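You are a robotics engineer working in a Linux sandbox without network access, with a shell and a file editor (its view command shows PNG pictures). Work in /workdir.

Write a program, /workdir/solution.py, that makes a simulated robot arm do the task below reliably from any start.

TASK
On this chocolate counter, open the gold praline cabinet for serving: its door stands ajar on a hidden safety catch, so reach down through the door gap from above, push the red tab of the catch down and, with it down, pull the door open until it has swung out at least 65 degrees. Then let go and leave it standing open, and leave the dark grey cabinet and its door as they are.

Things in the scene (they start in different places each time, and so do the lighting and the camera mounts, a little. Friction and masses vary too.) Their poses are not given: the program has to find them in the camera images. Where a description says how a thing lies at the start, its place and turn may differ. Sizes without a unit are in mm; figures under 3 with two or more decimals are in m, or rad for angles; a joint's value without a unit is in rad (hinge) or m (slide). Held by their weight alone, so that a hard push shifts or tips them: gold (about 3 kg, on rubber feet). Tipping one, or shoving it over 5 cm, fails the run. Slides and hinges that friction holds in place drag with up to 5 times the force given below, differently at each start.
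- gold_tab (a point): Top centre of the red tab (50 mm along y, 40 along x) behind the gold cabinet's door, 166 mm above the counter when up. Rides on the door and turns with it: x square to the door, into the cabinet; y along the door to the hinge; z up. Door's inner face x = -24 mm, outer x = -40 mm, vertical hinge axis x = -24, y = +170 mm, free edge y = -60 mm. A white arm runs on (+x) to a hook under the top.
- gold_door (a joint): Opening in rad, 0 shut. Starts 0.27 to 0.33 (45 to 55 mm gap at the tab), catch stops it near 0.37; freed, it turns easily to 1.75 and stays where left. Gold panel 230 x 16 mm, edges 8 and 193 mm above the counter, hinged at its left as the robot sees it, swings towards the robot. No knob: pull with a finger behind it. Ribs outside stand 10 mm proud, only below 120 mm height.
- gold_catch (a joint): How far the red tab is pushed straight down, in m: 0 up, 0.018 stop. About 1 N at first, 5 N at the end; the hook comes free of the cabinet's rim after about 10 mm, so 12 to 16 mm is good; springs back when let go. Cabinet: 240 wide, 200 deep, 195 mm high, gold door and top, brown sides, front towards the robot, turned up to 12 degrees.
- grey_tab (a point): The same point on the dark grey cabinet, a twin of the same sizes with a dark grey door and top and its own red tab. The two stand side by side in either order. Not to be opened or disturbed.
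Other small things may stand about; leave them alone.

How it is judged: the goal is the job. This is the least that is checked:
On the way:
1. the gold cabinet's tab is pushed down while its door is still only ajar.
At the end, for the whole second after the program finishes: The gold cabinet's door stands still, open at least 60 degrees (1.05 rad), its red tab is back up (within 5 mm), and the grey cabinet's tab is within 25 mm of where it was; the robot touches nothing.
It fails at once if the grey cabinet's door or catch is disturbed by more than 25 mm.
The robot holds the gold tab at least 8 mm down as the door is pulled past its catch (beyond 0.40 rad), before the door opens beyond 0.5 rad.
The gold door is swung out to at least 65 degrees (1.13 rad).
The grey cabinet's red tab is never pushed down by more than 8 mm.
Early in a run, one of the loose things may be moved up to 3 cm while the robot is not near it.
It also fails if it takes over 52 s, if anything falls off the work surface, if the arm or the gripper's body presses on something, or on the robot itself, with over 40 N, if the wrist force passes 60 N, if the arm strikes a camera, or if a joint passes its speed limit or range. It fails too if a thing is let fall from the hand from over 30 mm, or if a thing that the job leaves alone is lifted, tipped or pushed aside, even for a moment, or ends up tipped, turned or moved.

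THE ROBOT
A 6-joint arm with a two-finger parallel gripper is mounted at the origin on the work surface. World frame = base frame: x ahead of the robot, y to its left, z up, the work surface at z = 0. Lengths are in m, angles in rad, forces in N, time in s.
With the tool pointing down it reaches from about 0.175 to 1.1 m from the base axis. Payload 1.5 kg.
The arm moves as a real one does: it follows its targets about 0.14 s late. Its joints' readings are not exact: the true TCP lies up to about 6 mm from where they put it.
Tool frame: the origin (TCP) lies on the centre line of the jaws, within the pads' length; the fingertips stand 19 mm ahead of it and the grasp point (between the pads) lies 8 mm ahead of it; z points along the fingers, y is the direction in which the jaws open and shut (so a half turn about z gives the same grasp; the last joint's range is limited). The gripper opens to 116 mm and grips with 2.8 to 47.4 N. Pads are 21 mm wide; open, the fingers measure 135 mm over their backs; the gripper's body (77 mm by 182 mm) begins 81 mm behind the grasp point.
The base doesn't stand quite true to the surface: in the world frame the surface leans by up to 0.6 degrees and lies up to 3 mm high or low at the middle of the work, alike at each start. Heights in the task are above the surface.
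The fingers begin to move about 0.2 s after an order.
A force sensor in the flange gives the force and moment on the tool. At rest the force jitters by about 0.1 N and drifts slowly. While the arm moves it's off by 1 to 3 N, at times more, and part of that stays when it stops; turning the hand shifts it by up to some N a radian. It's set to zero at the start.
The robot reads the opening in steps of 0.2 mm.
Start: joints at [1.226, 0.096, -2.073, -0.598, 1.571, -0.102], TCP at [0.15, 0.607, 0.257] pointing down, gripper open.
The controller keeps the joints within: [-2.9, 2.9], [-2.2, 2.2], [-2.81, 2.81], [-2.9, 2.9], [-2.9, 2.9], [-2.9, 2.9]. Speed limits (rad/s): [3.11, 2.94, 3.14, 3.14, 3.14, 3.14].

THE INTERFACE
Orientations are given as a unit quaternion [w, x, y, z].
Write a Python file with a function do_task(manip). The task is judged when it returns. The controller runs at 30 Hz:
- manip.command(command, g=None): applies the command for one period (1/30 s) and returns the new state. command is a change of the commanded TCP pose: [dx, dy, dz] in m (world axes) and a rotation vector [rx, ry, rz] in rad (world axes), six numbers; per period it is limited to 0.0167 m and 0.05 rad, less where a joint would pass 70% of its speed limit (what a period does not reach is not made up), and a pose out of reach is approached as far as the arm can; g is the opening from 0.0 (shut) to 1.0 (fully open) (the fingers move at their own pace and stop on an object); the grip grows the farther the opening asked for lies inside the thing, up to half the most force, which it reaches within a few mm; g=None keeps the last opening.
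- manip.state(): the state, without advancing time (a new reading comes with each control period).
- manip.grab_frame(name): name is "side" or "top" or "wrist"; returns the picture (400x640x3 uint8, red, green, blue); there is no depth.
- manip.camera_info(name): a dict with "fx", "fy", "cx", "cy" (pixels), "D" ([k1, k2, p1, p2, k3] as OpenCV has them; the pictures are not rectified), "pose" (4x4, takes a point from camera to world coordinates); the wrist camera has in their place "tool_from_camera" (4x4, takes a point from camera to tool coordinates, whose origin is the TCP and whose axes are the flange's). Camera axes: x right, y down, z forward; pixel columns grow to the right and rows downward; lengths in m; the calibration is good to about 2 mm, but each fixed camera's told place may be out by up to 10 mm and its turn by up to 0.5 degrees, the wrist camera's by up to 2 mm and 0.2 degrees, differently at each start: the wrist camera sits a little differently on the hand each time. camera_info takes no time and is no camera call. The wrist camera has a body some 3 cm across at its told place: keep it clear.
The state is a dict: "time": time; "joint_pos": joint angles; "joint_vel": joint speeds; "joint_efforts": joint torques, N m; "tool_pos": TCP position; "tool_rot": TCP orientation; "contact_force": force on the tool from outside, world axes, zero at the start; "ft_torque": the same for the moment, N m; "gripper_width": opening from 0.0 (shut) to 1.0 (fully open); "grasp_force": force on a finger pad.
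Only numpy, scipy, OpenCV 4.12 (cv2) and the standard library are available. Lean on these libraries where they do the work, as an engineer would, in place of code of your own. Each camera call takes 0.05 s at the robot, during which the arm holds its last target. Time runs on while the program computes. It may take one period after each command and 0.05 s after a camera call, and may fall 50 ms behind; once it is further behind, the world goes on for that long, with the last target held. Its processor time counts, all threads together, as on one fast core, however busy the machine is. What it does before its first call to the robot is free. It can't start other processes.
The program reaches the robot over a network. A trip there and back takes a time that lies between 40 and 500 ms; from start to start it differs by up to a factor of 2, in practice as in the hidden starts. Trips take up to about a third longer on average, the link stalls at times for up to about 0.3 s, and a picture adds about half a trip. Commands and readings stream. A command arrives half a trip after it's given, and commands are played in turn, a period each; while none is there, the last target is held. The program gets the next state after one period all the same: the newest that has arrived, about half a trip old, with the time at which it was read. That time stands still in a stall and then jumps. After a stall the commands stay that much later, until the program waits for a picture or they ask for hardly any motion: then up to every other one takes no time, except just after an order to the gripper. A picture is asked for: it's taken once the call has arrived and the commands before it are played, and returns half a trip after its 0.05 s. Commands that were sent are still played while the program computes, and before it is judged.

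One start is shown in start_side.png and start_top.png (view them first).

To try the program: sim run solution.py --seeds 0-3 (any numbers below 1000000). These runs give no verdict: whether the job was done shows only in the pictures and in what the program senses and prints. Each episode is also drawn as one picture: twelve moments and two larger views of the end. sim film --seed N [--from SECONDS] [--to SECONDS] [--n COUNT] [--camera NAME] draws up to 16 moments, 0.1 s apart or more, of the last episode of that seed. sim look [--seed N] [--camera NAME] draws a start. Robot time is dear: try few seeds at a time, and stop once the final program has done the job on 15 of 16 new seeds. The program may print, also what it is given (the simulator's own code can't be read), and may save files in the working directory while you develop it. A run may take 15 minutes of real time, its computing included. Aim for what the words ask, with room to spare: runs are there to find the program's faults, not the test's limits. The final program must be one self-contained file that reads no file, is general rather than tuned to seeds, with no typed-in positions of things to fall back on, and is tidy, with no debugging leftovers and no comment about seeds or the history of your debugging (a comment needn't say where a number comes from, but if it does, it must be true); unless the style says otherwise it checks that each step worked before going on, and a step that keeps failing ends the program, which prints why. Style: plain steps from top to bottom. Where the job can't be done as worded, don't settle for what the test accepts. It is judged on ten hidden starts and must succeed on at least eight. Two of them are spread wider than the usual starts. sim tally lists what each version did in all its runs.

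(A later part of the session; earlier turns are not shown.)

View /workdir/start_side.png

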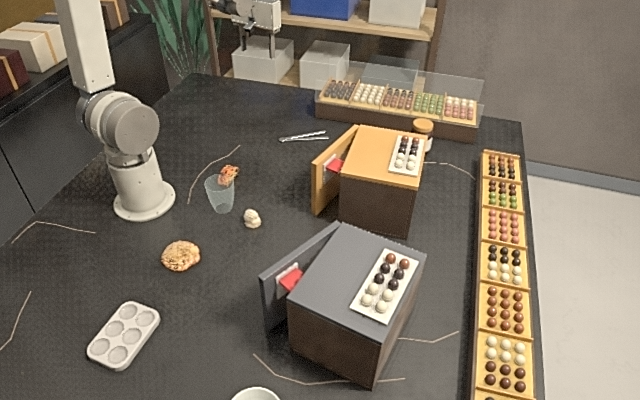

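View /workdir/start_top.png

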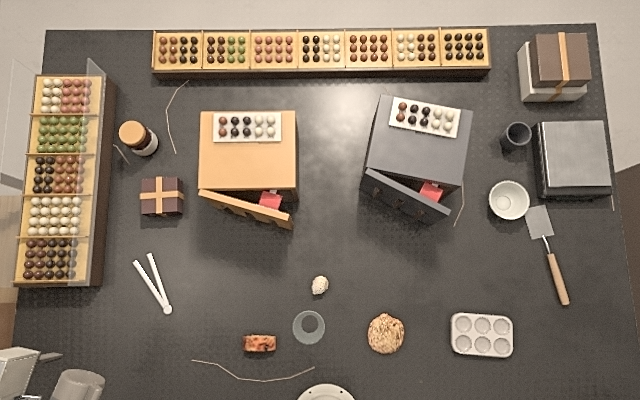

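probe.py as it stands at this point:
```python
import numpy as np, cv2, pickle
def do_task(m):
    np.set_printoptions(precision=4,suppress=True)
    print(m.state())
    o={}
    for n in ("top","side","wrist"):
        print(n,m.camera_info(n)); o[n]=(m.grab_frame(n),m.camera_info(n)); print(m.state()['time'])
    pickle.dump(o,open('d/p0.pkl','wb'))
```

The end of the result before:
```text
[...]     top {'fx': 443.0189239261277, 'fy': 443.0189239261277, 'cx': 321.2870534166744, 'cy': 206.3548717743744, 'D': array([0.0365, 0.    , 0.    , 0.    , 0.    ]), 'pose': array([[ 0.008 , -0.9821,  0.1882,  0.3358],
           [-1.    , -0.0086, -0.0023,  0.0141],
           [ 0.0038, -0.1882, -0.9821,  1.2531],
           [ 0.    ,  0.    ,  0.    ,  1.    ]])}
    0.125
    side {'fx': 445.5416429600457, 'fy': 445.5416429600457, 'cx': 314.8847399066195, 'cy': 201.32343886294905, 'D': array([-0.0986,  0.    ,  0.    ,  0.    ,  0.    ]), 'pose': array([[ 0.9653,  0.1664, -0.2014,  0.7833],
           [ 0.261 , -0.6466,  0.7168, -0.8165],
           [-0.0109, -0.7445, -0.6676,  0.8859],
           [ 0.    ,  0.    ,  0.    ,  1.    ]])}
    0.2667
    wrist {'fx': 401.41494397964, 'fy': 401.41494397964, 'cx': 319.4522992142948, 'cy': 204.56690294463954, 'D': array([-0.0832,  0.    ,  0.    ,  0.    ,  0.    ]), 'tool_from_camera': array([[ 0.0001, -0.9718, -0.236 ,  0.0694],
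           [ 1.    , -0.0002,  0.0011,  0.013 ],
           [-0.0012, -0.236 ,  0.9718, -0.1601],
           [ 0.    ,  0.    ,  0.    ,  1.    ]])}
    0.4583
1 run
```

```bash
cd /workdir; cat > t.py <<'E'
import cv2,numpy as np
out=[]
for i in range(1,7):
    im=cv2.imread(f'pics/look_{i}.png'); h=cv2.cvtColor(im,cv2.COLOR_BGR2HSV)
    H,S,V=[h[...,k].astype(int) for k in range(3)]
    g=(H>=10)&(H<=25)&(S>80)&(V>130); r=((H<=5)|(H>=170))&(S>120)&(V>110)
    o=im//3; o[g]=(0,255,255); o[r]=(0,0,255); out.append(o)
    g2=cv2.morphologyEx(g.astype(np.uint8),cv2.MORPH_OPEN,np.ones((15,15)))>0
    print(np.percentile(h[g2],[2,50,98],axis=0).tolist(), np.percentile(im[r],[10,50,90],axis=0).tolist())
cv2.imwrite('m.png',np.vstack([np.hstack(out[k:k+2]) for k in (0,2,4)]))
E
python3 t.py
```

View /workdir/m.png

```text
[[14.0, 88.0, 181.0], [16.0, 115.0, 255.0], [17.0, 124.0, 255.0]] [[68.0, 75.80000000000001, 156.8], [103.0, 109.0, 229.0], [118.19999999999999, 126.0, 255.0]]
[[15.0, 93.0, 138.0], [16.0, 128.0, 165.0], [18.0, 135.0, 255.0]] [[67.0, 76.0, 162.0], [97.0, 106.0, 218.0], [122.0, 131.0, 255.0]]
[[14.0, 84.0, 154.0], [15.0, 116.0, 254.0], [18.0, 123.0, 255.0]] [[67.4, 76.0, 151.8], [94.0, 102.0, 215.0], [114.0, 124.0, 244.3]]
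[[15.0, 94.0, 137.0], [16.0, 121.0, 180.0], [16.0, 132.0, 251.0]] [[63.0, 70.0, 143.0], [88.0, 98.0, 199.0], [127.0, 136.0, 252.0]]
[[15.0, 88.0, 218.0], [16.0, 108.0, 255.0], [17.0, 122.0, 255.0]] [[70.0, 78.0, 156.5], [92.0, 99.0, 208.0], [122.0, 131.0, 254.0]]
[[14.0, 92.0, 177.0], [15.0, 122.0, 237.0], [16.0, 132.0, 255.0]] [[58.0, 67.0, 144.0], [97.0, 104.0, 216.0], [120.0, 128.0, 254.0]]
```

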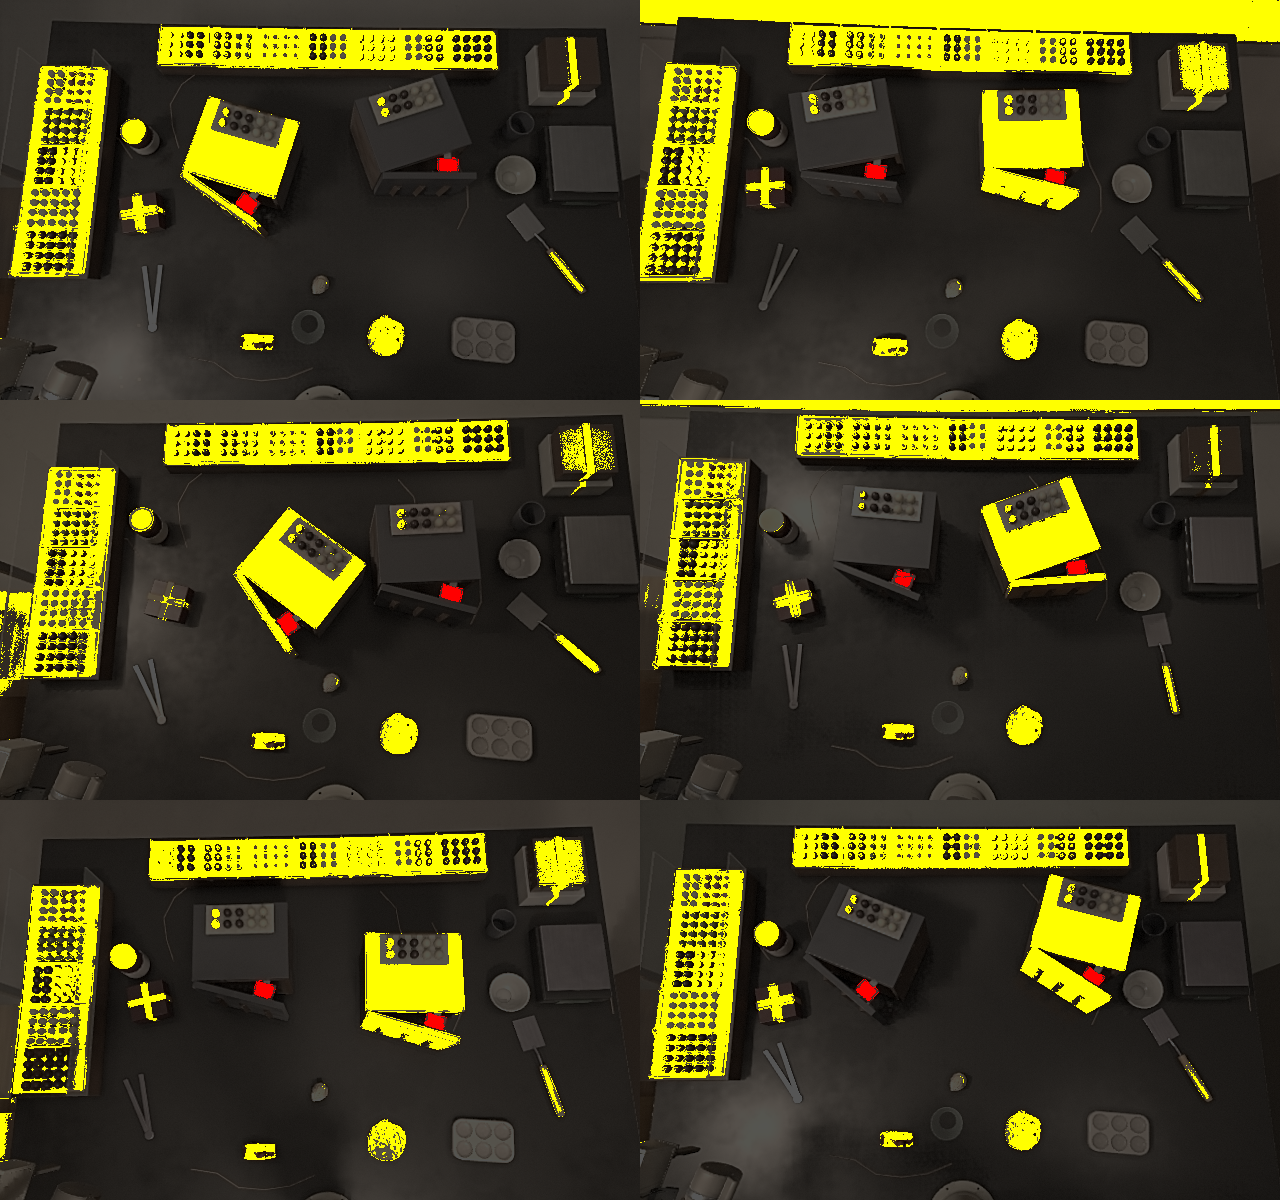

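```bash
cd /workdir; cat > base.py <<'E'
import cv2
import numpy as np
from scipy.optimize import least_squares
from scipy.spatial.transform import Rotation as Rot
DT=1/30
def rz(a): return Rot.from_euler('z',a).as_matrix()
def down(yaw): return Rot.from_euler('xz',[np.pi,yaw])
def trot(s): return Rot.from_quat(s['tool_rot'],scalar_first=True)
class View:
    def __init__(s,img,info,state=None):
        s.img=img; s.K=np.array([[info['fx'],0,info['cx']],[0,info['fy'],info['cy']],[0,0,1.]]); s.D=np.array(info['D'],float)
        if 'pose' in info: s.T=np.array(info['pose'])
        else:
            T=np.eye(4);T[:3,:3]=trot(state).as_matrix();T[:3,3]=state['tool_pos']; s.T=T@info['tool_from_camera']
        h=cv2.cvtColor(img,cv2.COLOR_RGB2HSV); H,S,V=cv2.split(h)
        s.gold=(H>=10)&(H<=28)&(S>60)&(V>120); s.red=((H<=5)|(H>=170))&(S>100)&(V>100)
    def project(s,P):
        c=(P-s.T[:3,3])@s.T[:3,:3]
        return cv2.projectPoints(c.reshape(-1,1,3),np.zeros(3),np.zeros(3),s.K,s.D)[0].reshape(-1,2)
    def lift(s,uv,z):
        n=cv2.undistortPoints(np.array(uv,float).reshape(-1,1,2),s.K,s.D).reshape(-1,2)
        d=np.c_[n,np.ones(len(n))]@s.T[:3,:3].T
        return s.T[:3,3]+d*((z-s.T[2,3])/d[:,2:])
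def coarse(v):
    n,lab,st,cen=cv2.connectedComponentsWithStats(v.red.astype(np.uint8))
    g=np.array([(x,y,.195) for x in np.linspace(.01,.09,5) for y in np.linspace(-.22,-.01,10)]+[(0,0,0)])[:-1]
    best=(0,)
    for i in range(1,n):
        if not 80<st[i,4]<700: continue
        tab=v.lift(cen[i],.166)[0]
        sc=[]
        ys=np.arange(-1.2,1.2,.03)
        for yaw in ys:
            h=tab-rz(yaw-.3)@[.024,-.17,.166]
            uv=np.clip(v.project(h+g@rz(yaw).T).round().astype(int),0,[639,399])
            sc.append(v.gold[uv[:,1],uv[:,0]].mean())
        sc=np.array(sc); yaw=ys[sc>=sc.max()-.02].mean()
        if sc.max()>best[0]: best=(sc.max(),tab,yaw)
    return best
class Arm:
    def __init__(s,m):
        s.m=m; st=m.state(); s.p=np.array(st['tool_pos']); s.r=trot(st)
    def step(s,p,r,g=None):
        st=s.m.command(np.r_[p-s.p,(r*s.r.inv()).as_rotvec()],g); s.p=np.array(p); s.r=r; return st
    def move(s,p,r=None,v=.25,w=.8,g=None):
        p0,r0=s.p,s.r; r=r0 if r is None else r; rv=(r*r0.inv()).as_rotvec(); p=np.array(p)
        n=int(max(np.linalg.norm(p-p0)/v,np.linalg.norm(rv)/w,.2)*1.57/DT)+1
        for k in range(1,n+1):
            u=.5-.5*np.cos(np.pi*k/n); s.step(p0+u*(p-p0),Rot.from_rotvec(u*rv)*r0,g)
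    def wait(s,t,g=None):
        for _ in range(int(t/DT)): st=s.m.command(np.zeros(6),g)
        return st
E
cat base.py > probe.py; cat >> probe.py <<'E'
import pickle,glob
def do_task(m):
    np.set_printoptions(precision=4,suppress=True)
    o=[]
    def snap(n):
        im=m.grab_frame(n); st=a.wait(.1); o.append((n,im,m.camera_info(n),st)); return View(im,m.camera_info(n),st)
    a=Arm(m)
    sc,tab,yaw=coarse(snap('top')); print(sc,tab,yaw)
    a.move(a.p+[0,0,.09])
    for dy,dx,dyaw,z,g in ((.05,-.03,0,.34,1),(0,-.03,-.3,.28,1),(0,0,-.3,.23,0)):
        p=tab+rz(yaw+dyaw)@[dx,dy,0]; p[2]=z
        a.move(p,down(yaw+dyaw),g=g); a.wait(1.0); snap('wrist'); st=m.state()
        print(st['time'],st['tool_pos']-p,(trot(st)*a.r.inv()).as_rotvec(),st['contact_force'],st['joint_pos'])
    snap('side')
    pickle.dump((o,tab,yaw),open('d/a_%d.pkl'%int(abs(tab[1])*1e4),'wb'))
E
sim run probe.py --seeds 0-2; ls d
```

```text
seed 0: ran (10.47 s)
  peaks (forces smoothed over 0.04 s; joint_speed as a share of its limit): {'wrist_N': 1.35, 'joint_speed': 0.18}
  printed:
    1.0 [0.5511 0.1969 0.166 ] -0.31199999999999917
    5.35 [0.0003 0.0001 0.0006] [-0.0007 -0.0011 -0.0006] [ 4.4596 -6.75    0.1455] [ 0.3336 -0.064  -2.0433 -0.4092  1.5698  0.6461]
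    7.2083 [0.0002 0.0003 0.0008] [-0.0013 -0.0012 -0.0001] [ 3.6724 -8.6263  0.2144] [ 0.2747 -0.0542 -2.1706 -0.5464  1.5692  0.8868]
    8.8333 [-0.0003  0.0004  0.0002] [-0.0016 -0.0002  0.0002] [ 3.7055 -8.7899  0.1635] [ 0.2351  0.0552 -2.1856 -0.6698  1.5692  0.847 ]
seed 1: ran (13.03 s)
  peaks (forces smoothed over 0.04 s; joint_speed as a share of its limit): {'wrist_N': 1.45, 'joint_speed': 0.19}
  printed:
    1.0 [ 0.6241 -0.2238  0.166 ] 0.09000000000000119
    7.7917 [0.0002 0.0005 0.0004] [ 0.0002 -0.001   0.0002] [-4.4804  0.0379  0.0219] [-0.3944 -0.0191 -2.0006 -0.4116  1.5714 -0.4846]
    9.6917 [0.0001 0.0003 0.0006] [-0.     -0.0015 -0.0004] [-5.1125  0.8777  0.2706] [-0.4515  0.0821 -2.0327 -0.5453  1.5714 -0.2411]
    11.35 [0.0002 0.0004 0.0011] [-0.0007 -0.002   0.0001] [-5.135   0.8207 -0.3973] [-0.4402  0.2053 -2.0104 -0.647   1.571  -0.2303]
seed 2: ran (11.03 s)
  peaks (forces smoothed over 0.04 s; joint_speed as a share of its limit): {'wrist_N': 1.36, 'joint_speed': 0.18}
  printed:
    1.0 [0.4982 0.1188 0.166 ] -0.6899999999999995
    5.9833 [0.0002 0.0001 0.0009] [-0.001  -0.0013 -0.0006] [-2.5927 -0.1577  0.2955] [ 0.2163 -0.1962 -2.157  -0.3911  1.5695  0.9069]
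    7.825 [0.0002 0.0004 0.0008] [-0.0016 -0.0008 -0.0001] [-2.7129  0.3495  0.0838] [ 0.1642 -0.2072 -2.3012 -0.5237  1.5691  1.1543]
    9.4333 [-0.0001  0.0005  0.0006] [-0.0016 -0.0003  0.0003] [-2.385   0.3495  0.1848] [ 0.1108 -0.1038 -2.339  -0.6646  1.5691  1.1005]
seed 0 drawn, picture: /workdir/pics/film_4_0.png
seed 1 drawn, picture: /workdir/pics/film_4_1.png
seed 2 drawn, picture: /workdir/pics/film_4_2.png
3 run
a_1188.pkl
a_1969.pkl
a_2238.pkl
p0.pkl
```

```bash
cd /workdir; python3 -c "
import cv2,numpy as np,pickle,glob
R=[np.vstack([x[1] for x in pickle.load(open(f,'rb'))[0][1:]]) for f in sorted(glob.glob('d/a_*'))]
cv2.imwrite('m.png',np.hstack(R)[...,::-1])"
```

View /workdir/m.png

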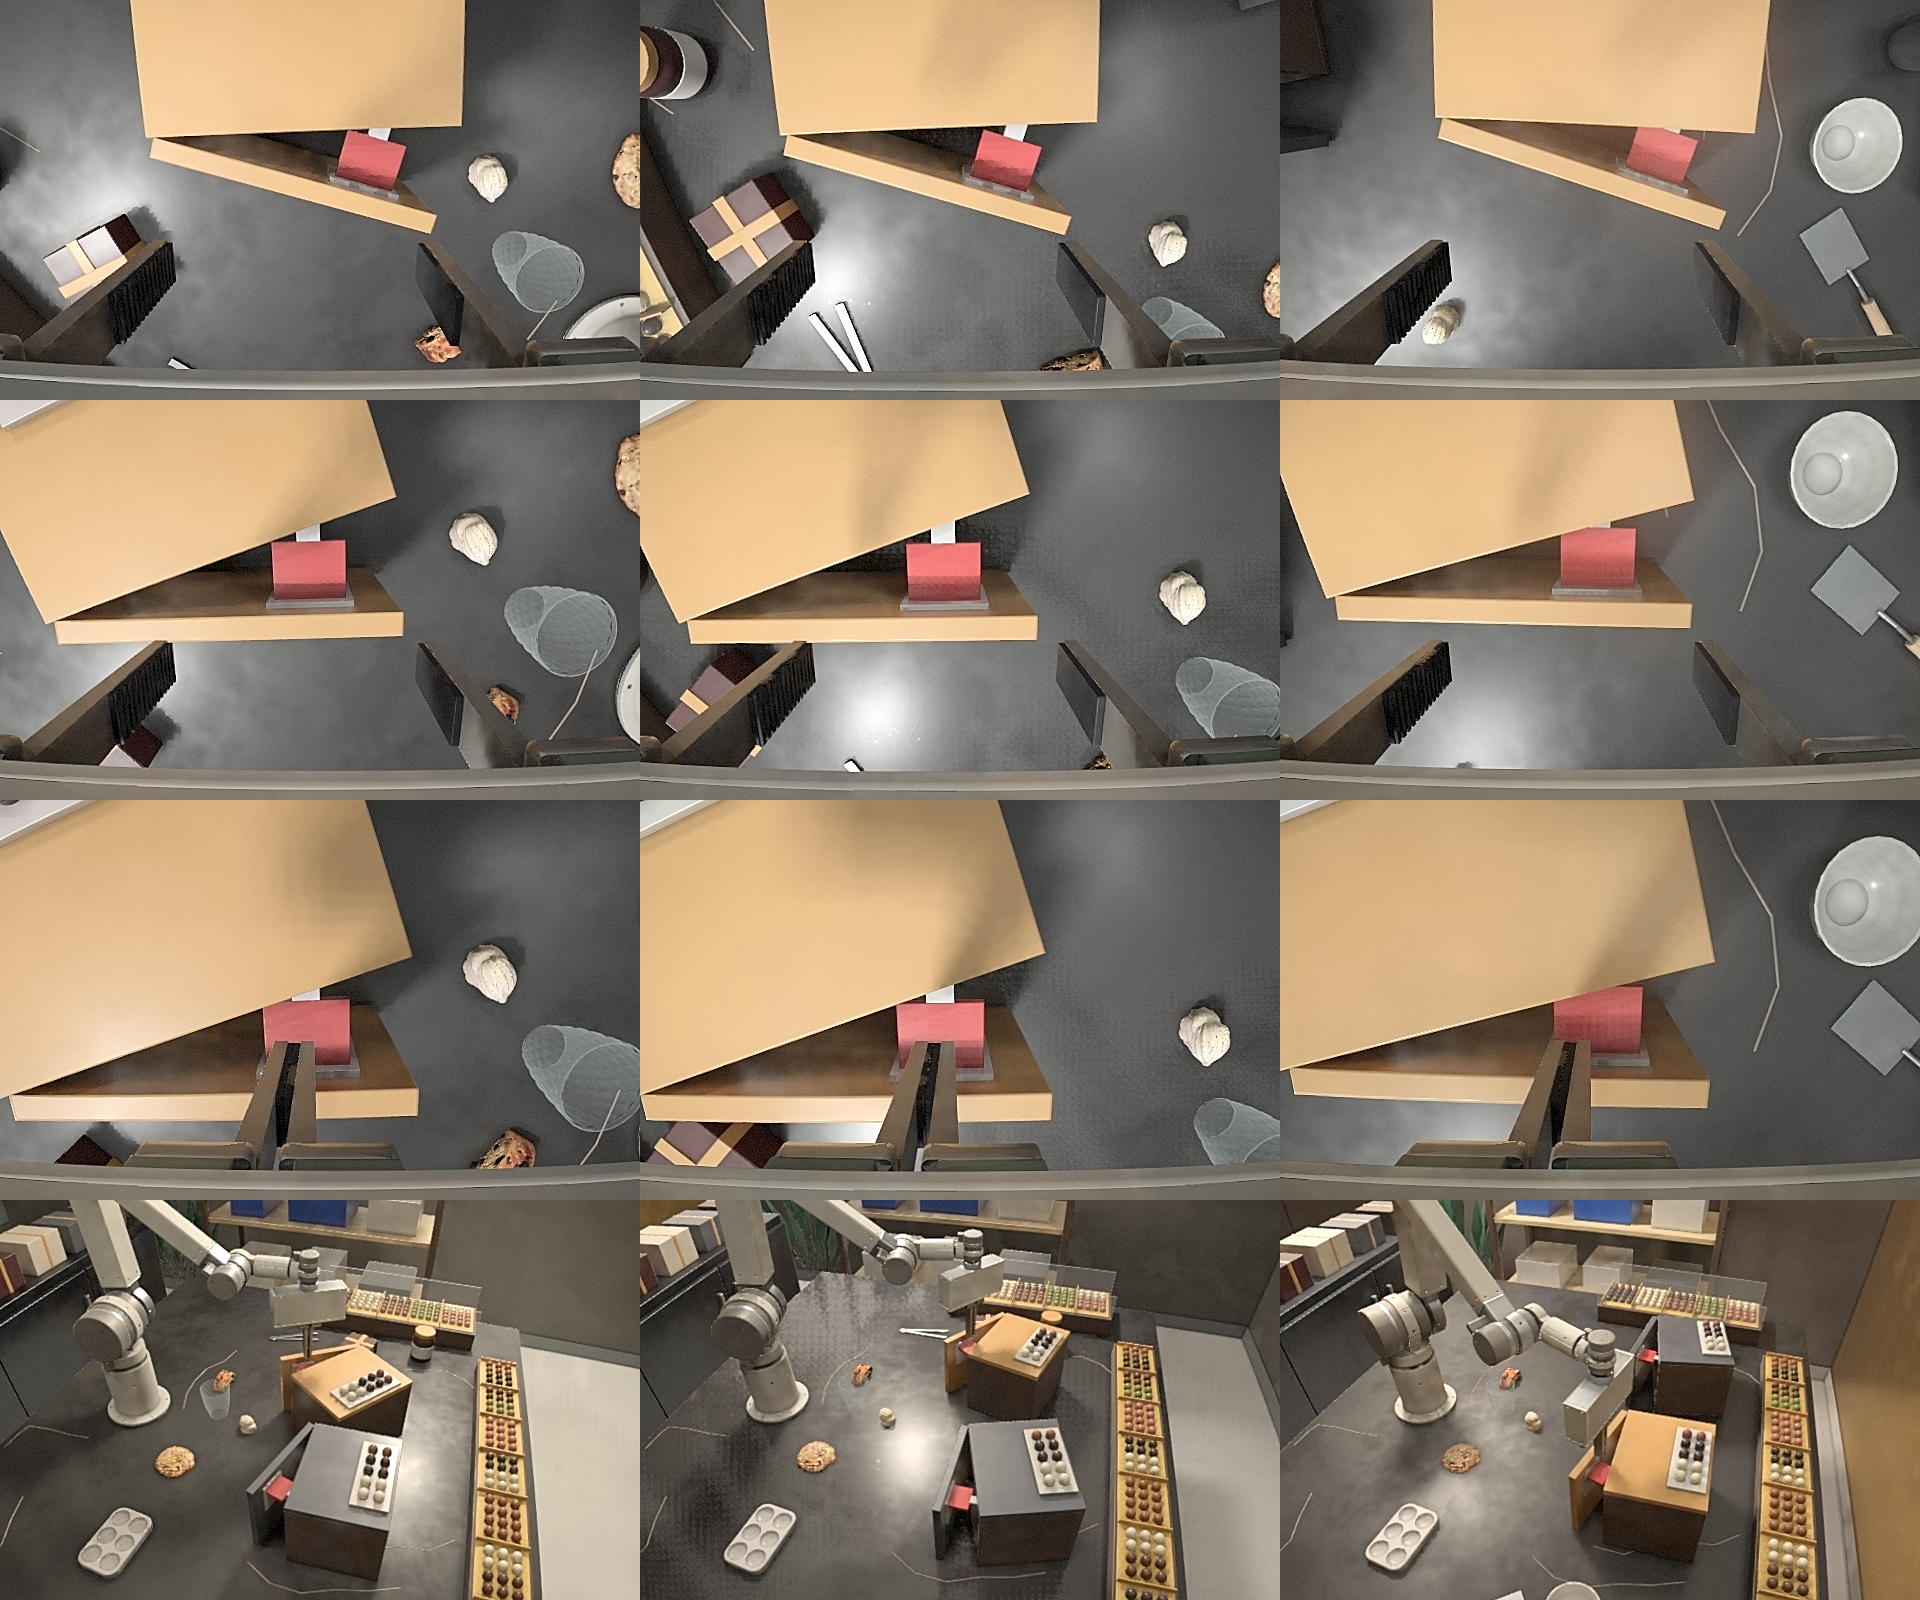

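```bash
cd /workdir; cat > fit.py <<'E'
from base import *
import pickle,glob,time
from scipy.ndimage import map_coordinates, gaussian_filter
np.set_printoptions(precision=4,suppress=True,linewidth=150)
def edges(q,e=(0,.005,-.235,0,0,0,0)):
    x,y,z,yaw,a=q; h=np.array([x,y,z]); fx,yl,yr,d0,d1,tz,ty=e
    def rect(x0,x1,y0,y1,zz,R,sides):
        c=np.array([[x0,y0,zz],[x1,y0,zz],[x1,y1,zz],[x0,y1,zz]]); P=[];N=[]
        for k,n in sides:
            A,B=c[k],c[(k+1)%4]; t=(B-A)/np.linalg.norm(B-A)
            u=np.linspace(.1,.9,n)[:,None]; P.append(A+u*(B-A)); N.append(np.tile([t[1],-t[0],0],(n,1)))
        return h+np.vstack(P)@R.T,np.vstack(N)@R.T
    L=[rect(fx,.08,yr,yl,.195,rz(yaw),[(0,15),(2,15),(3,30)]),
       rect(-.016,0,-.23+d0,d1,.193,rz(yaw-a),[(0,8),(1,20),(2,5),(3,30)]),
       rect(.004,.044,-.195+ty,-.145+ty,.166+tz,rz(yaw-a),[(0,10),(1,10),(2,10)])]
    return np.vstack([l[0] for l in L]),np.vstack([l[1] for l in L])
def match(v,f,P,N,r):
    uv=v.project(P); t=v.project(P+.001*np.cross(N,[0,0,1]))-uv; n=np.c_[t[:,1],-t[:,0]]; n/=np.linalg.norm(n,axis=1)[:,None]
    n*=np.sign(((v.project(P+.001*N)-uv)*n).sum(1))[:,None]
    s=np.arange(-r,r+.01,.25); S=uv[:,None]+s[None,:,None]*n[:,None]
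    sam=lambda S:map_coordinates(f,[S[...,1],S[...,0]],order=1,mode='nearest')
    g=sam(S-n[:,None])-sam(S+n[:,None]); k=g.argmax(1); i=np.arange(len(P))
    ok=(g[i,k]>20)&(uv>3).all(1)&(uv<[636,396]).all(1)
    return S[i,k],n,ok
def fit(v,q,free=False):
    f=gaussian_filter(2.*v.img[...,0]-v.img[...,2],.8)
    for r in (16,10,5,3):
        t,n,ok=match(v,f,*edges(q),r)
        res=lambda q:((v.project(edges(q)[0])-t)*n).sum(1)[ok]
        q=least_squares(res,q,loss='cauchy',f_scale=r/4,x_scale=[1,1,1,5,5]).x
    full=np.full(len(ok),np.nan); full[ok]=res(q)
    return q,full,t,ok
if __name__=='__main__':
  rows=[]
  for fn in sorted(glob.glob('d/a_*')):
    o,tab,yaw=pickle.load(open(fn,'rb')); ims=[]
    for n,im,info,st in o[1:4]:
        v=View(im,info,st)
        nn,lab,s,cen=cv2.connectedComponentsWithStats(v.red.astype(np.uint8)); t=v.lift(cen[1+s[1:,4].argmax()],.166)[0]
        q=np.r_[t-rz(yaw-.3)@[.024,-.17,.166],yaw,.3]
        t0=time.time(); q,res,t,ok=fit(v,q)
        print(q,q[:3]+rz(q[3]-q[4])@[.024,-.17,.166],round(time.time()-t0,2),np.array([np.nanmedian(x) for x in np.split(res,np.cumsum([15,15,30,8,20,5,30,10,10]))]).round(1))
        im=im.copy()
        for p in v.project(edges(q)[0]): cv2.circle(im,tuple(p.round().astype(int)),1,(0,0,255),-1)
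        ims.append(im)
    rows.append(np.vstack(ims))
  cv2.imwrite('m.png',np.hstack(rows)[...,::-1])
E
python3 fit.py 2>&1 | grep -v -i warn
```

View /workdir/m.png

```text
  print(q,q[:3]+rz(q[3]-q[4])@[.024,-.17,.166],round(time.time()-t0,2),np.array([np.nanmedian(x) for x in np.split(res,np.cumsum([15,15,30,8,20,5,30,10,10]))]).round(1))
[ 0.6178  0.2341  0.002  -0.6562  0.3068] [0.492  0.1173 0.168 ] 0.04 [-0.2  0.   0.   0.4  0.   0.6 -0.  -0.  -0.2 -0.5]
[ 0.6178  0.235   0.0017 -0.6551  0.3067] [0.4921 0.118  0.1677] 0.04 [ 0.  -0.3 -0.2  0.  -0.   0.2  0.   0.  -0.1  0.1]
[ 0.618   0.2349  0.0013 -0.6546  0.3076] [0.4922 0.118  0.1673] 0.05 [-0.2  nan  0.   0.4 -0.  -0.2  0.   0.3  1.3  0.2]
[ 0.6228  0.3511  0.0026 -0.2745  0.3239] [0.5469 0.1971 0.1686] 0.04 [-0.2 -0.  -0.   0.   0.  -0.  -0.   0.  -0.2 -0.5]
[ 0.6225  0.3517  0.0031 -0.2736  0.3229] [0.5468 0.1975 0.1691] 0.05 [ 0.  -0.2  0.   0.3  0.3  0.   0.   0.  -0.3  0.3]
[ 0.6225  0.3515  0.0026 -0.2733  0.3234] [0.5468 0.1973 0.1686] 0.05 [-0.4  nan  0.   0.4  0.2 -0.2  0.2  0.5  0.5  0.3]
[ 0.6436 -0.066   0.0037  0.0398  0.2728] [ 0.6277 -0.2369  0.1697] 0.04 [-0.2 -0.   0.   0.1  0.3  0.2  0.   0.   1.3 -0.5]
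[ 0.6438 -0.0654  0.0033  0.0393  0.2727] [ 0.6278 -0.2364  0.1693] 0.04 [ 0.   0.  -0.  -0.1  0.1  0.3  0.1 -0.   1.1 -0.2]
[ 0.644  -0.0655  0.0032  0.0384  0.2728] [ 0.6279 -0.2364  0.1692] 0.04 [ 0.   nan  0.  -0.1  0.2 -0.1  0.2  0.1 -0.  -0. ]
```

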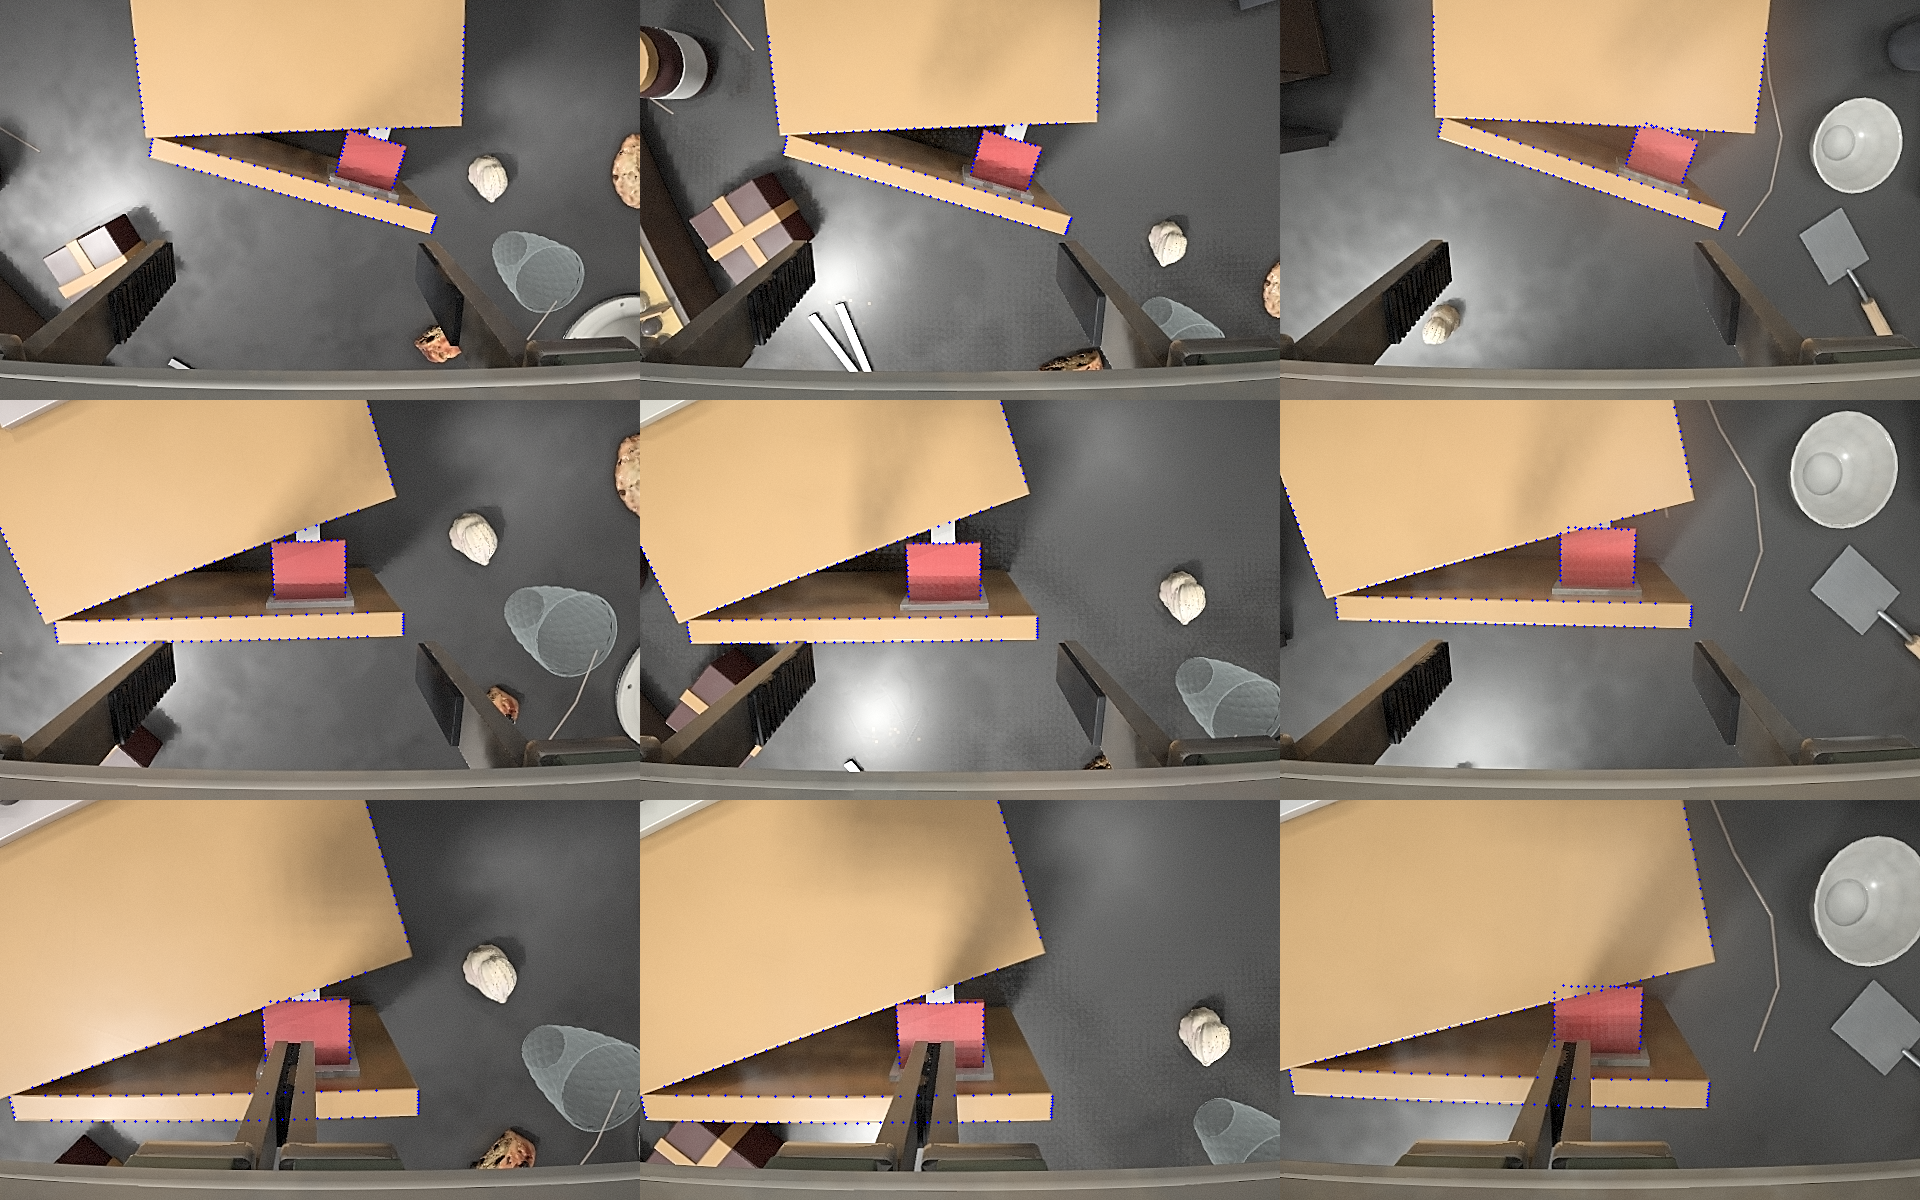

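```bash
cd /workdir; cat > solution.py <<'E'
"""Open the gold praline cabinet: push its catch down with the shut fingers and pull the door."""
from collections import namedtuple

import cv2
import numpy as np
from scipy.ndimage import map_coordinates
from scipy.optimize import least_squares
from scipy.spatial.transform import Rotation

PERIOD = 1 / 30
FINGERTIP = 0.019          # fingertips ahead of the TCP
OPEN, SHUT = 1.0, 0.0

# Heights above the counter, and points in the door's frame, whose origin is the hinge's foot.
TOP_Z, DOOR_Z, TAB_Z = 0.195, 0.193, 0.166
TAB = np.array([0.024, -0.170, TAB_Z])
PRESS_XY = (0.021, -0.172)  # on the tab, midway between door and cabinet
LOOK_XY = (-0.006, -0.140)  # TCP for a wrist picture with the whole door in it
LOOK_Z = 0.31

AJAR = 0.30                # usual opening at the start
PAST_CATCH = 0.50
PULL_TO = 1.33
OPEN_ENOUGH = np.radians(68)
PRESS_DEPTH = 0.0145
GOOD_DEPTH = (0.0125, 0.0165)
MAX_WRIST_TURN = 2.4       # hand's turn from the radial direction, well inside the last joint's range
LAST_RETRY = 30.0          # a try begun later would overrun the time limit

# Hinge's foot, cabinet's heading, door's opening, and how far the tab is down.
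Cabinet = namedtuple("Cabinet", "x y z yaw opening depth")


class StepFailed(Exception):
    """A step's check did not pass."""


def about_z(angle):
    return Rotation.from_euler("z", angle).as_matrix()


def on_body(cab, points):
    return np.array(cab[:3]) + np.asarray(points) @ about_z(cab.yaw).T


def on_door(cab, points):
    return np.array(cab[:3]) + np.asarray(points) @ about_z(cab.yaw - cab.opening).T


def with_tab_at(cab, tab):
    """The same cabinet, shifted so that its tab lies under the given point."""
    dx, dy, _ = tab - on_door(cab, TAB)
    return cab._replace(x=cab.x + dx, y=cab.y + dy)


def tool_rotation(state):
    return Rotation.from_quat(state["tool_rot"], scalar_first=True)


# ---------------------------------------------------------------- seeing

class Picture:
    """A camera frame with its calibration. A wrist picture needs the arm at rest."""

    def __init__(self, manip, name):
        self.rgb = manip.grab_frame(name)
        info = manip.camera_info(name)
        self.K = np.array([[info["fx"], 0, info["cx"]], [0, info["fy"], info["cy"]], [0, 0, 1]])
        self.D = np.asarray(info["D"], float)
        if name == "wrist":
            state = manip.command(np.zeros(6))
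            tool = np.eye(4)
            tool[:3, :3], tool[:3, 3] = tool_rotation(state).as_matrix(), state["tool_pos"]
            self.pose = tool @ info["tool_from_camera"]
        else:
            self.pose = np.asarray(info["pose"])
        hue, sat, val = cv2.split(cv2.cvtColor(self.rgb, cv2.COLOR_RGB2HSV))
        self.gold = ((hue >= 10) & (hue <= 30) & (sat > 55) & (val > 110)).astype(np.uint8)
        self.red = (((hue <= 5) | (hue >= 170)) & (sat > 90) & (val > 90)).astype(np.uint8)

    def project(self, points):
        local = (points - self.pose[:3, 3]) @ self.pose[:3, :3]
        return cv2.projectPoints(local, np.zeros(3), np.zeros(3), self.K, self.D)[0].reshape(-1, 2)

    def on_plane(self, pixel, z):
        ray = self.pose[:3, :3] @ np.append(cv2.undistortPoints(pixel, self.K, self.D), 1)
        return self.pose[:3, 3] + ray * (z - self.pose[2, 3]) / ray[2]

    def tabs(self):
        """World positions of the red patches that have about the size of a tab."""
        _, _, stats, centres = cv2.connectedComponentsWithStats(self.red)
        found = []
        for pixels, centre in zip(stats[1:, cv2.CC_STAT_AREA], centres[1:]):
            point = self.on_plane(centre, TAB_Z)
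            pixel_size = np.linalg.norm(point - self.pose[:3, 3]) / self.K[0, 0]
            if 0.25 < pixels * pixel_size ** 2 / (0.05 * 0.04) < 2.0:
                found.append(point)
        return found


def sample(image, pixels, mode="constant"):
    return map_coordinates(image, [pixels[..., 1], pixels[..., 0]], order=1, mode=mode)


def find_gold_cabinet(manip):
    """Rough pose from the top camera: the tab and heading that put the cabinet's top on gold."""
    front_of_top = [(x, y, TOP_Z) for x in np.linspace(0.01, 0.09, 5) for y in np.linspace(-0.22, -0.01, 10)]
    for _ in range(3):
        picture = Picture(manip, "top")
        best_score, best = 0.0, None
        for tab in picture.tabs():
            guesses = [with_tab_at(Cabinet(0, 0, 0, yaw, AJAR, 0), tab) for yaw in np.arange(-1.3, 1.3, 0.03)]
            scores = np.array([sample(picture.gold, picture.project(on_body(guess, front_of_top))).mean()
                               for guess in guesses])
            if scores.max() > best_score:
                tied = np.flatnonzero(scores >= scores.max() - 0.02)
                best_score, best = scores.max(), guesses[tied[len(tied) // 2]]
        if best_score > 0.75:
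            return best
    raise StepFailed("the top camera shows no gold cabinet with a red tab")


def outline(x0, x1, y0, y1, z, counts):
    """Points along a level rectangle's right, far, left and near sides, anticlockwise."""
    corners = np.array([(x0, y0, z), (x1, y0, z), (x1, y1, z), (x0, y1, z), (x0, y0, z)])
    points, directions = [], []
    for start, end, count in zip(corners, corners[1:], counts):
        points.append(start + np.linspace(0.1, 0.9, count)[:, None] * (end - start))
        directions.append(np.tile((end - start) / np.linalg.norm(end - start), (count, 1)))
    return np.array([np.vstack(points), np.vstack(points) + 0.001 * np.vstack(directions)])


# Each outline is two rows: points on the edges, and points a little farther along them.
TOP_EDGES = outline(0.0, 0.08, -0.235, 0.005, TOP_Z, (15, 0, 15, 30))
DOOR_EDGES = outline(-0.016, 0.0, -0.230, 0.0, DOOR_Z, (8, 20, 5, 30))
TAB_EDGES = outline(0.004, 0.044, -0.195, -0.145, TAB_Z, (15, 0, 15, 0))
PART = np.repeat(["top", "door", "tab"], [e.shape[1] for e in (TOP_EDGES, DOOR_EDGES, TAB_EDGES)])


def edge_points(cab, row=0):
    return np.vstack([on_body(cab, TOP_EDGES[row]), on_door(cab, DOOR_EDGES[row]),
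                      on_door(cab, TAB_EDGES[row] - (0, 0, cab.depth))])


def fit_edges(picture, cab, free, parts):
    """Adjust the fields named in `free` until the model's edges lie on those in the picture."""
    warmth = cv2.GaussianBlur(2.0 * picture.rgb[..., 0] - picture.rgb[..., 2], (0, 0), 0.8)
    limit = np.array(warmth.shape[::-1]) - 4

    def changed(values):
        return cab._replace(**dict(zip(free, values)))

    for reach in (20, 12, 6, 3):
        pixels = picture.project(edge_points(cab))
        along = picture.project(edge_points(cab, 1)) - pixels
        outward = np.c_[-along[:, 1], along[:, 0]] / np.linalg.norm(along, axis=1)[:, None]
        line = pixels[:, None] + np.arange(-reach, reach + 0.1, 0.25)[:, None] * outward[:, None]
        drop = sample(warmth, line - outward[:, None], "nearest") - sample(warmth, line + outward[:, None], "nearest")
        seen = line[np.arange(len(line)), drop.argmax(axis=1)]
        in_view = ((pixels > 3) & (pixels < limit)).all(axis=1) & np.isin(PART, parts)
        used = in_view & (drop.max(axis=1) > 20)
        if used.sum() < 10:
            raise StepFailed("the cabinet's edges are not in the wrist picture")

        def misfit(values):
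            return ((picture.project(edge_points(changed(values))) - seen) * outward).sum(axis=1)[used]

        result = least_squares(misfit, [getattr(cab, f) for f in free], loss="cauchy", f_scale=reach / 4,
                               x_scale="jac", max_nfev=15)
        cab = changed(result.x)
    matched = PART[used][np.abs(result.fun) < 1.5]
    for part in parts:
        if (matched == part).sum() < max(8, 0.4 * (PART[in_view] == part).sum()):
            raise StepFailed(f"the edges of the {part} do not match the wrist picture")
    return cab


def nearest_tab(picture, cab):
    tabs = picture.tabs()
    if not tabs:
        raise StepFailed("no red tab in the wrist picture")
    return min(tabs, key=lambda tab: np.linalg.norm(tab - on_door(cab, TAB)))


def measure_cabinet(manip, cab):
    """The cabinet's exact pose from a wrist picture taken over its door."""
    picture = Picture(manip, "wrist")
    start = with_tab_at(cab, nearest_tab(picture, cab))
    for turn in (0.0, 0.08, -0.08, 0.16, -0.16):
        guess = with_tab_at(start._replace(yaw=start.yaw + turn), on_door(start, TAB))
        try:
            return fit_edges(picture, guess, ("x", "y", "z", "yaw", "opening"), ("top", "door", "tab"))
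        except StepFailed as error:
            reason = error
    raise reason


def measure_door(manip, cab):
    """The door's opening and the tab's depth, for a cabinet whose place is known."""
    picture = Picture(manip, "wrist")
    x, y, _ = (nearest_tab(picture, cab) - cab[:3]) @ about_z(cab.yaw)
    guess = cab._replace(opening=np.arctan2(TAB[0], -TAB[1]) - np.arctan2(x, -y), depth=0.0)
    return fit_edges(picture, guess, ("x", "y", "z", "opening", "depth"), ("door", "tab"))


# ---------------------------------------------------------------- moving

class Arm:
    """Streams smooth moves and keeps track of the commanded pose."""

    def __init__(self, manip):
        self.manip = manip
        state = manip.state()
        self.position, self.rotation = np.array(state["tool_pos"]), tool_rotation(state)

    def force(self):
        return np.array(self.manip.state()["contact_force"])

    def follow(self, path, seconds, grip=None, max_force=None):
        """Run along path(0..1); stop early if the force changes by more than max_force."""
        force_before = self.force()
        steps = int(np.ceil(seconds / PERIOD))
        for share in (1 - np.cos(np.pi * np.arange(1, steps + 1) / steps)) / 2:
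            position, rotation = path(share)
            self.manip.command(np.r_[position - self.position, (rotation * self.rotation.inv()).as_rotvec()], grip)
            self.position, self.rotation = position, rotation
            change = np.linalg.norm(self.force() - force_before)
            if max_force is not None and change > max_force:
                raise StepFailed(f"the fingers met {change:.0f} N of resistance")

    def move(self, position, rotation, speed=0.22, **options):
        """Straight move; the speed is the mean speed."""
        p0, r0 = self.position, self.rotation
        turn = (rotation * r0.inv()).as_rotvec()
        seconds = max(np.linalg.norm(position - p0) / speed, np.linalg.norm(turn) / 0.7, 0.4)
        self.follow(lambda s: (p0 + s * (position - p0), Rotation.from_rotvec(s * turn) * r0), seconds, **options)

    def move_to_height(self, z, **options):
        self.move(np.append(self.position[:2], z), self.rotation, **options)

    def settle(self):
        """Hold still until the readings show the arm at rest at its target."""
        calm = 0
        for _ in range(60):
            state = self.manip.command(np.zeros(6))
            arrived = np.linalg.norm(state["tool_pos"] - self.position) < 0.004
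            calm = calm + 1 if arrived and np.abs(state["joint_vel"]).max() < 0.01 else 0
            if calm >= 6:
                return
        raise StepFailed("the arm does not come to rest at its target")


def hand_pose(cab, xy, z):
    """TCP at a point of the door's frame, fingers down, jaws along the door as far as the wrist allows."""
    position = on_door(cab, (*xy, z))
    yaw = max(cab.yaw - cab.opening, np.arctan2(position[1], position[0]) - MAX_WRIST_TURN)
    return position, Rotation.from_euler("xz", [np.pi, yaw])


# ---------------------------------------------------------------- the job

def go_and_look(arm, cab):
    arm.move(*hand_pose(cab, LOOK_XY, LOOK_Z), grip=OPEN)
    arm.settle()


def press_tab(arm, cab):
    """Reach down through the gap and push the tab; returns the cabinet and the TCP's height over the counter."""
    arm.move(*hand_pose(cab, PRESS_XY, TOP_Z + 0.025 + FINGERTIP), speed=0.06, grip=SHUT)
    arm.settle()
    cab = measure_cabinet(arm.manip, cab)
    if arm.manip.state()["gripper_width"] > 0.05:
        arm.follow(lambda _: (arm.position, arm.rotation), 1.0, grip=SHUT)
        if arm.manip.state()["gripper_width"] > 0.05:
            raise StepFailed("the fingers do not shut")

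    arm.move(*hand_pose(cab, PRESS_XY, TOP_Z + 0.008 + FINGERTIP), speed=0.04)
    arm.move(*hand_pose(cab, PRESS_XY, TAB_Z + FINGERTIP), speed=0.03, max_force=8)
    height = TAB_Z - 0.012 + FINGERTIP
    for _ in range(4):
        arm.move(*hand_pose(cab, PRESS_XY, height), speed=0.015, max_force=12)
        arm.settle()
        depth = fit_edges(Picture(arm.manip, "wrist"), cab._replace(depth=TAB_Z + FINGERTIP - height),
                          ("opening", "depth"), ("tab",)).depth
        print(f"tab is {1000 * depth:.1f} mm down")
        if GOOD_DEPTH[0] < depth < GOOD_DEPTH[1]:
            return cab, height
        height -= np.clip(PRESS_DEPTH - depth, -0.004, 0.004)
    raise StepFailed("the tab does not go down as far as it should")


def swing_door(arm, cab, height, opening, rate, max_force):
    """Carry the fingers round the hinge at a fixed height; the rate is the mean in rad/s."""
    def path(share):
        return hand_pose(cab._replace(opening=cab.opening + share * (opening - cab.opening)), PRESS_XY, height)

    arm.follow(path, abs(opening - cab.opening) / rate + 0.3, max_force=max_force)
    arm.settle()
    return cab._replace(opening=opening)


def open_door(arm, cab):
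    """One try at the whole job, from a rough pose of the cabinet."""
    go_and_look(arm, cab)
    cab = measure_cabinet(arm.manip, cab)
    print(f"door is {np.degrees(cab.opening):.1f} degrees open")

    cab, height = press_tab(arm, cab)

    if cab.opening < PAST_CATCH:
        cab = swing_door(arm, cab, height, PAST_CATCH, rate=0.10, max_force=10)
    cab = swing_door(arm, cab, height, PULL_TO, rate=0.22, max_force=16)

    arm.move_to_height(cab.z + TOP_Z + 0.02 + FINGERTIP, speed=0.04)
    go_and_look(arm, cab)
    return measure_door(arm.manip, cab)


def do_task(manip):
    arm = Arm(manip)
    try:
        cab = find_gold_cabinet(manip)
        arm.move_to_height(LOOK_Z + 0.03, speed=0.12)
        cab = open_door(arm, cab)
        print(f"door stands {np.degrees(cab.opening):.1f} degrees open, tab {1000 * cab.depth:.1f} mm down")
    except StepFailed as error:
        print(f"stopped: {error}")
E
cat > mkdbg.py <<'E'
s=open('solution.py').read()
s+='''
import pickle
_do=do_task; LOG=[]; PICS=[]
_P=Picture.__init__
def _init(self,m,n):
    _P(self,m,n); PICS.append((n,self.rgb,self.K,self.D,self.pose,m.state()['time']))
Picture.__init__=_init
_F=fit_edges
def fit_edges(p,c,f,parts):
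    r=_F(p,c,f,parts); print('   fit t=%.1f'%PICS[-1][-1],np.round(r,4)); return r
class W:
    def __init__(s,m): s.m=m
    def __getattr__(s,n): return getattr(s.m,n)
    def command(s,c,g=None):
        st=s.m.command(c,g); LOG.append(np.r_[st['time'],st['tool_pos'],st['contact_force'],st['joint_pos'],st['gripper_width']]); return st
def do_task(m):
    np.set_printoptions(suppress=True,linewidth=150)
    try: _do(W(m))
    finally:
        k=int(PICS[0][1].sum()%100000); print('log',k,'j6max',np.array(LOG)[:,12].max().round(2)); pickle.dump((np.array(LOG),PICS),open('d/r_%d.pkl'%k,'wb'))
'''
open('dbg.py','w').write(s)
E
python3 mkdbg.py; sim run dbg.py --seeds 0-2
```

```text
seed 0: ran (21.57 s)
  peaks (forces smoothed over 0.04 s; joint_speed as a share of its limit): {'wrist_N': 6.13, 'joint_speed': 0.19}
  printed:
       fit t=4.3 [ 0.6227  0.3518  0.0031 -0.2737  0.323   0.    ]
    door is 18.5 degrees open
       fit t=6.3 [ 0.6224  0.3515  0.0028 -0.2724  0.323   0.    ]
       fit t=9.4 [ 0.6224  0.3515  0.0028 -0.2724  0.3192  0.0109]
    tab is 10.9 mm down
       fit t=10.4 [ 0.6224  0.3515  0.0028 -0.2724  0.3199  0.015 ]
    tab is 15.0 mm down
       fit t=20.2 [ 0.6241  0.3542  0.0026 -0.2724  1.3056  0.0014]
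    door stands 74.8 degrees open, tab 1.4 mm down
    log 49494 j6max 2.14
seed 1: ran (23.78 s)
  peaks (forces smoothed over 0.04 s; joint_speed as a share of its limit): {'wrist_N': 7.09, 'joint_speed': 0.26}
  printed:
       fit t=5.7 [ 0.644  -0.0656  0.004   0.0393  0.2722  0.    ]
    door is 15.6 degrees open
       fit t=7.8 [ 0.6439 -0.0654  0.0029  0.0384  0.2728  0.    ]
       fit t=11.0 [ 0.6439 -0.0654  0.0029  0.0384  0.2663  0.0112]
    tab is 11.2 mm down
       fit t=12.0 [ 0.6439 -0.0654  0.0029  0.0384  0.2683  0.0152]
    tab is 15.2 mm down
       fit t=22.4 [ 0.6458 -0.0641  0.003   0.0384  1.3337 -0.0001]
    door stands 76.4 degrees open, tab -0.1 mm down
    log 17630 j6max 0.98
seed 2: ran (22.38 s)
  peaks (forces smoothed over 0.04 s; joint_speed as a share of its limit): {'wrist_N': 6.46, 'joint_speed': 0.19}
  printed:
       fit t=4.8 [ 0.6179  0.235   0.0019 -0.6554  0.3067  0.    ]
    door is 17.6 degrees open
       fit t=6.7 [ 0.618   0.2348  0.0014 -0.6555  0.3072  0.    ]
       fit t=9.8 [ 0.618   0.2348  0.0014 -0.6555  0.2968  0.0112]
    tab is 11.2 mm down
       fit t=10.7 [ 0.618   0.2348  0.0014 -0.6555  0.2961  0.0147]
    tab is 14.7 mm down
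       fit t=21.0 [ 0.6194  0.2369  0.001  -0.6555  1.3035  0.0019]
    door stands 74.7 degrees open, tab 1.9 mm down
    log 82226 j6max 2.29
seed 0 drawn, picture: /workdir/pics/film_7_0.png
seed 1 drawn, picture: /workdir/pics/film_7_1.png
seed 2 drawn, picture: /workdir/pics/film_7_2.png
3 run
```

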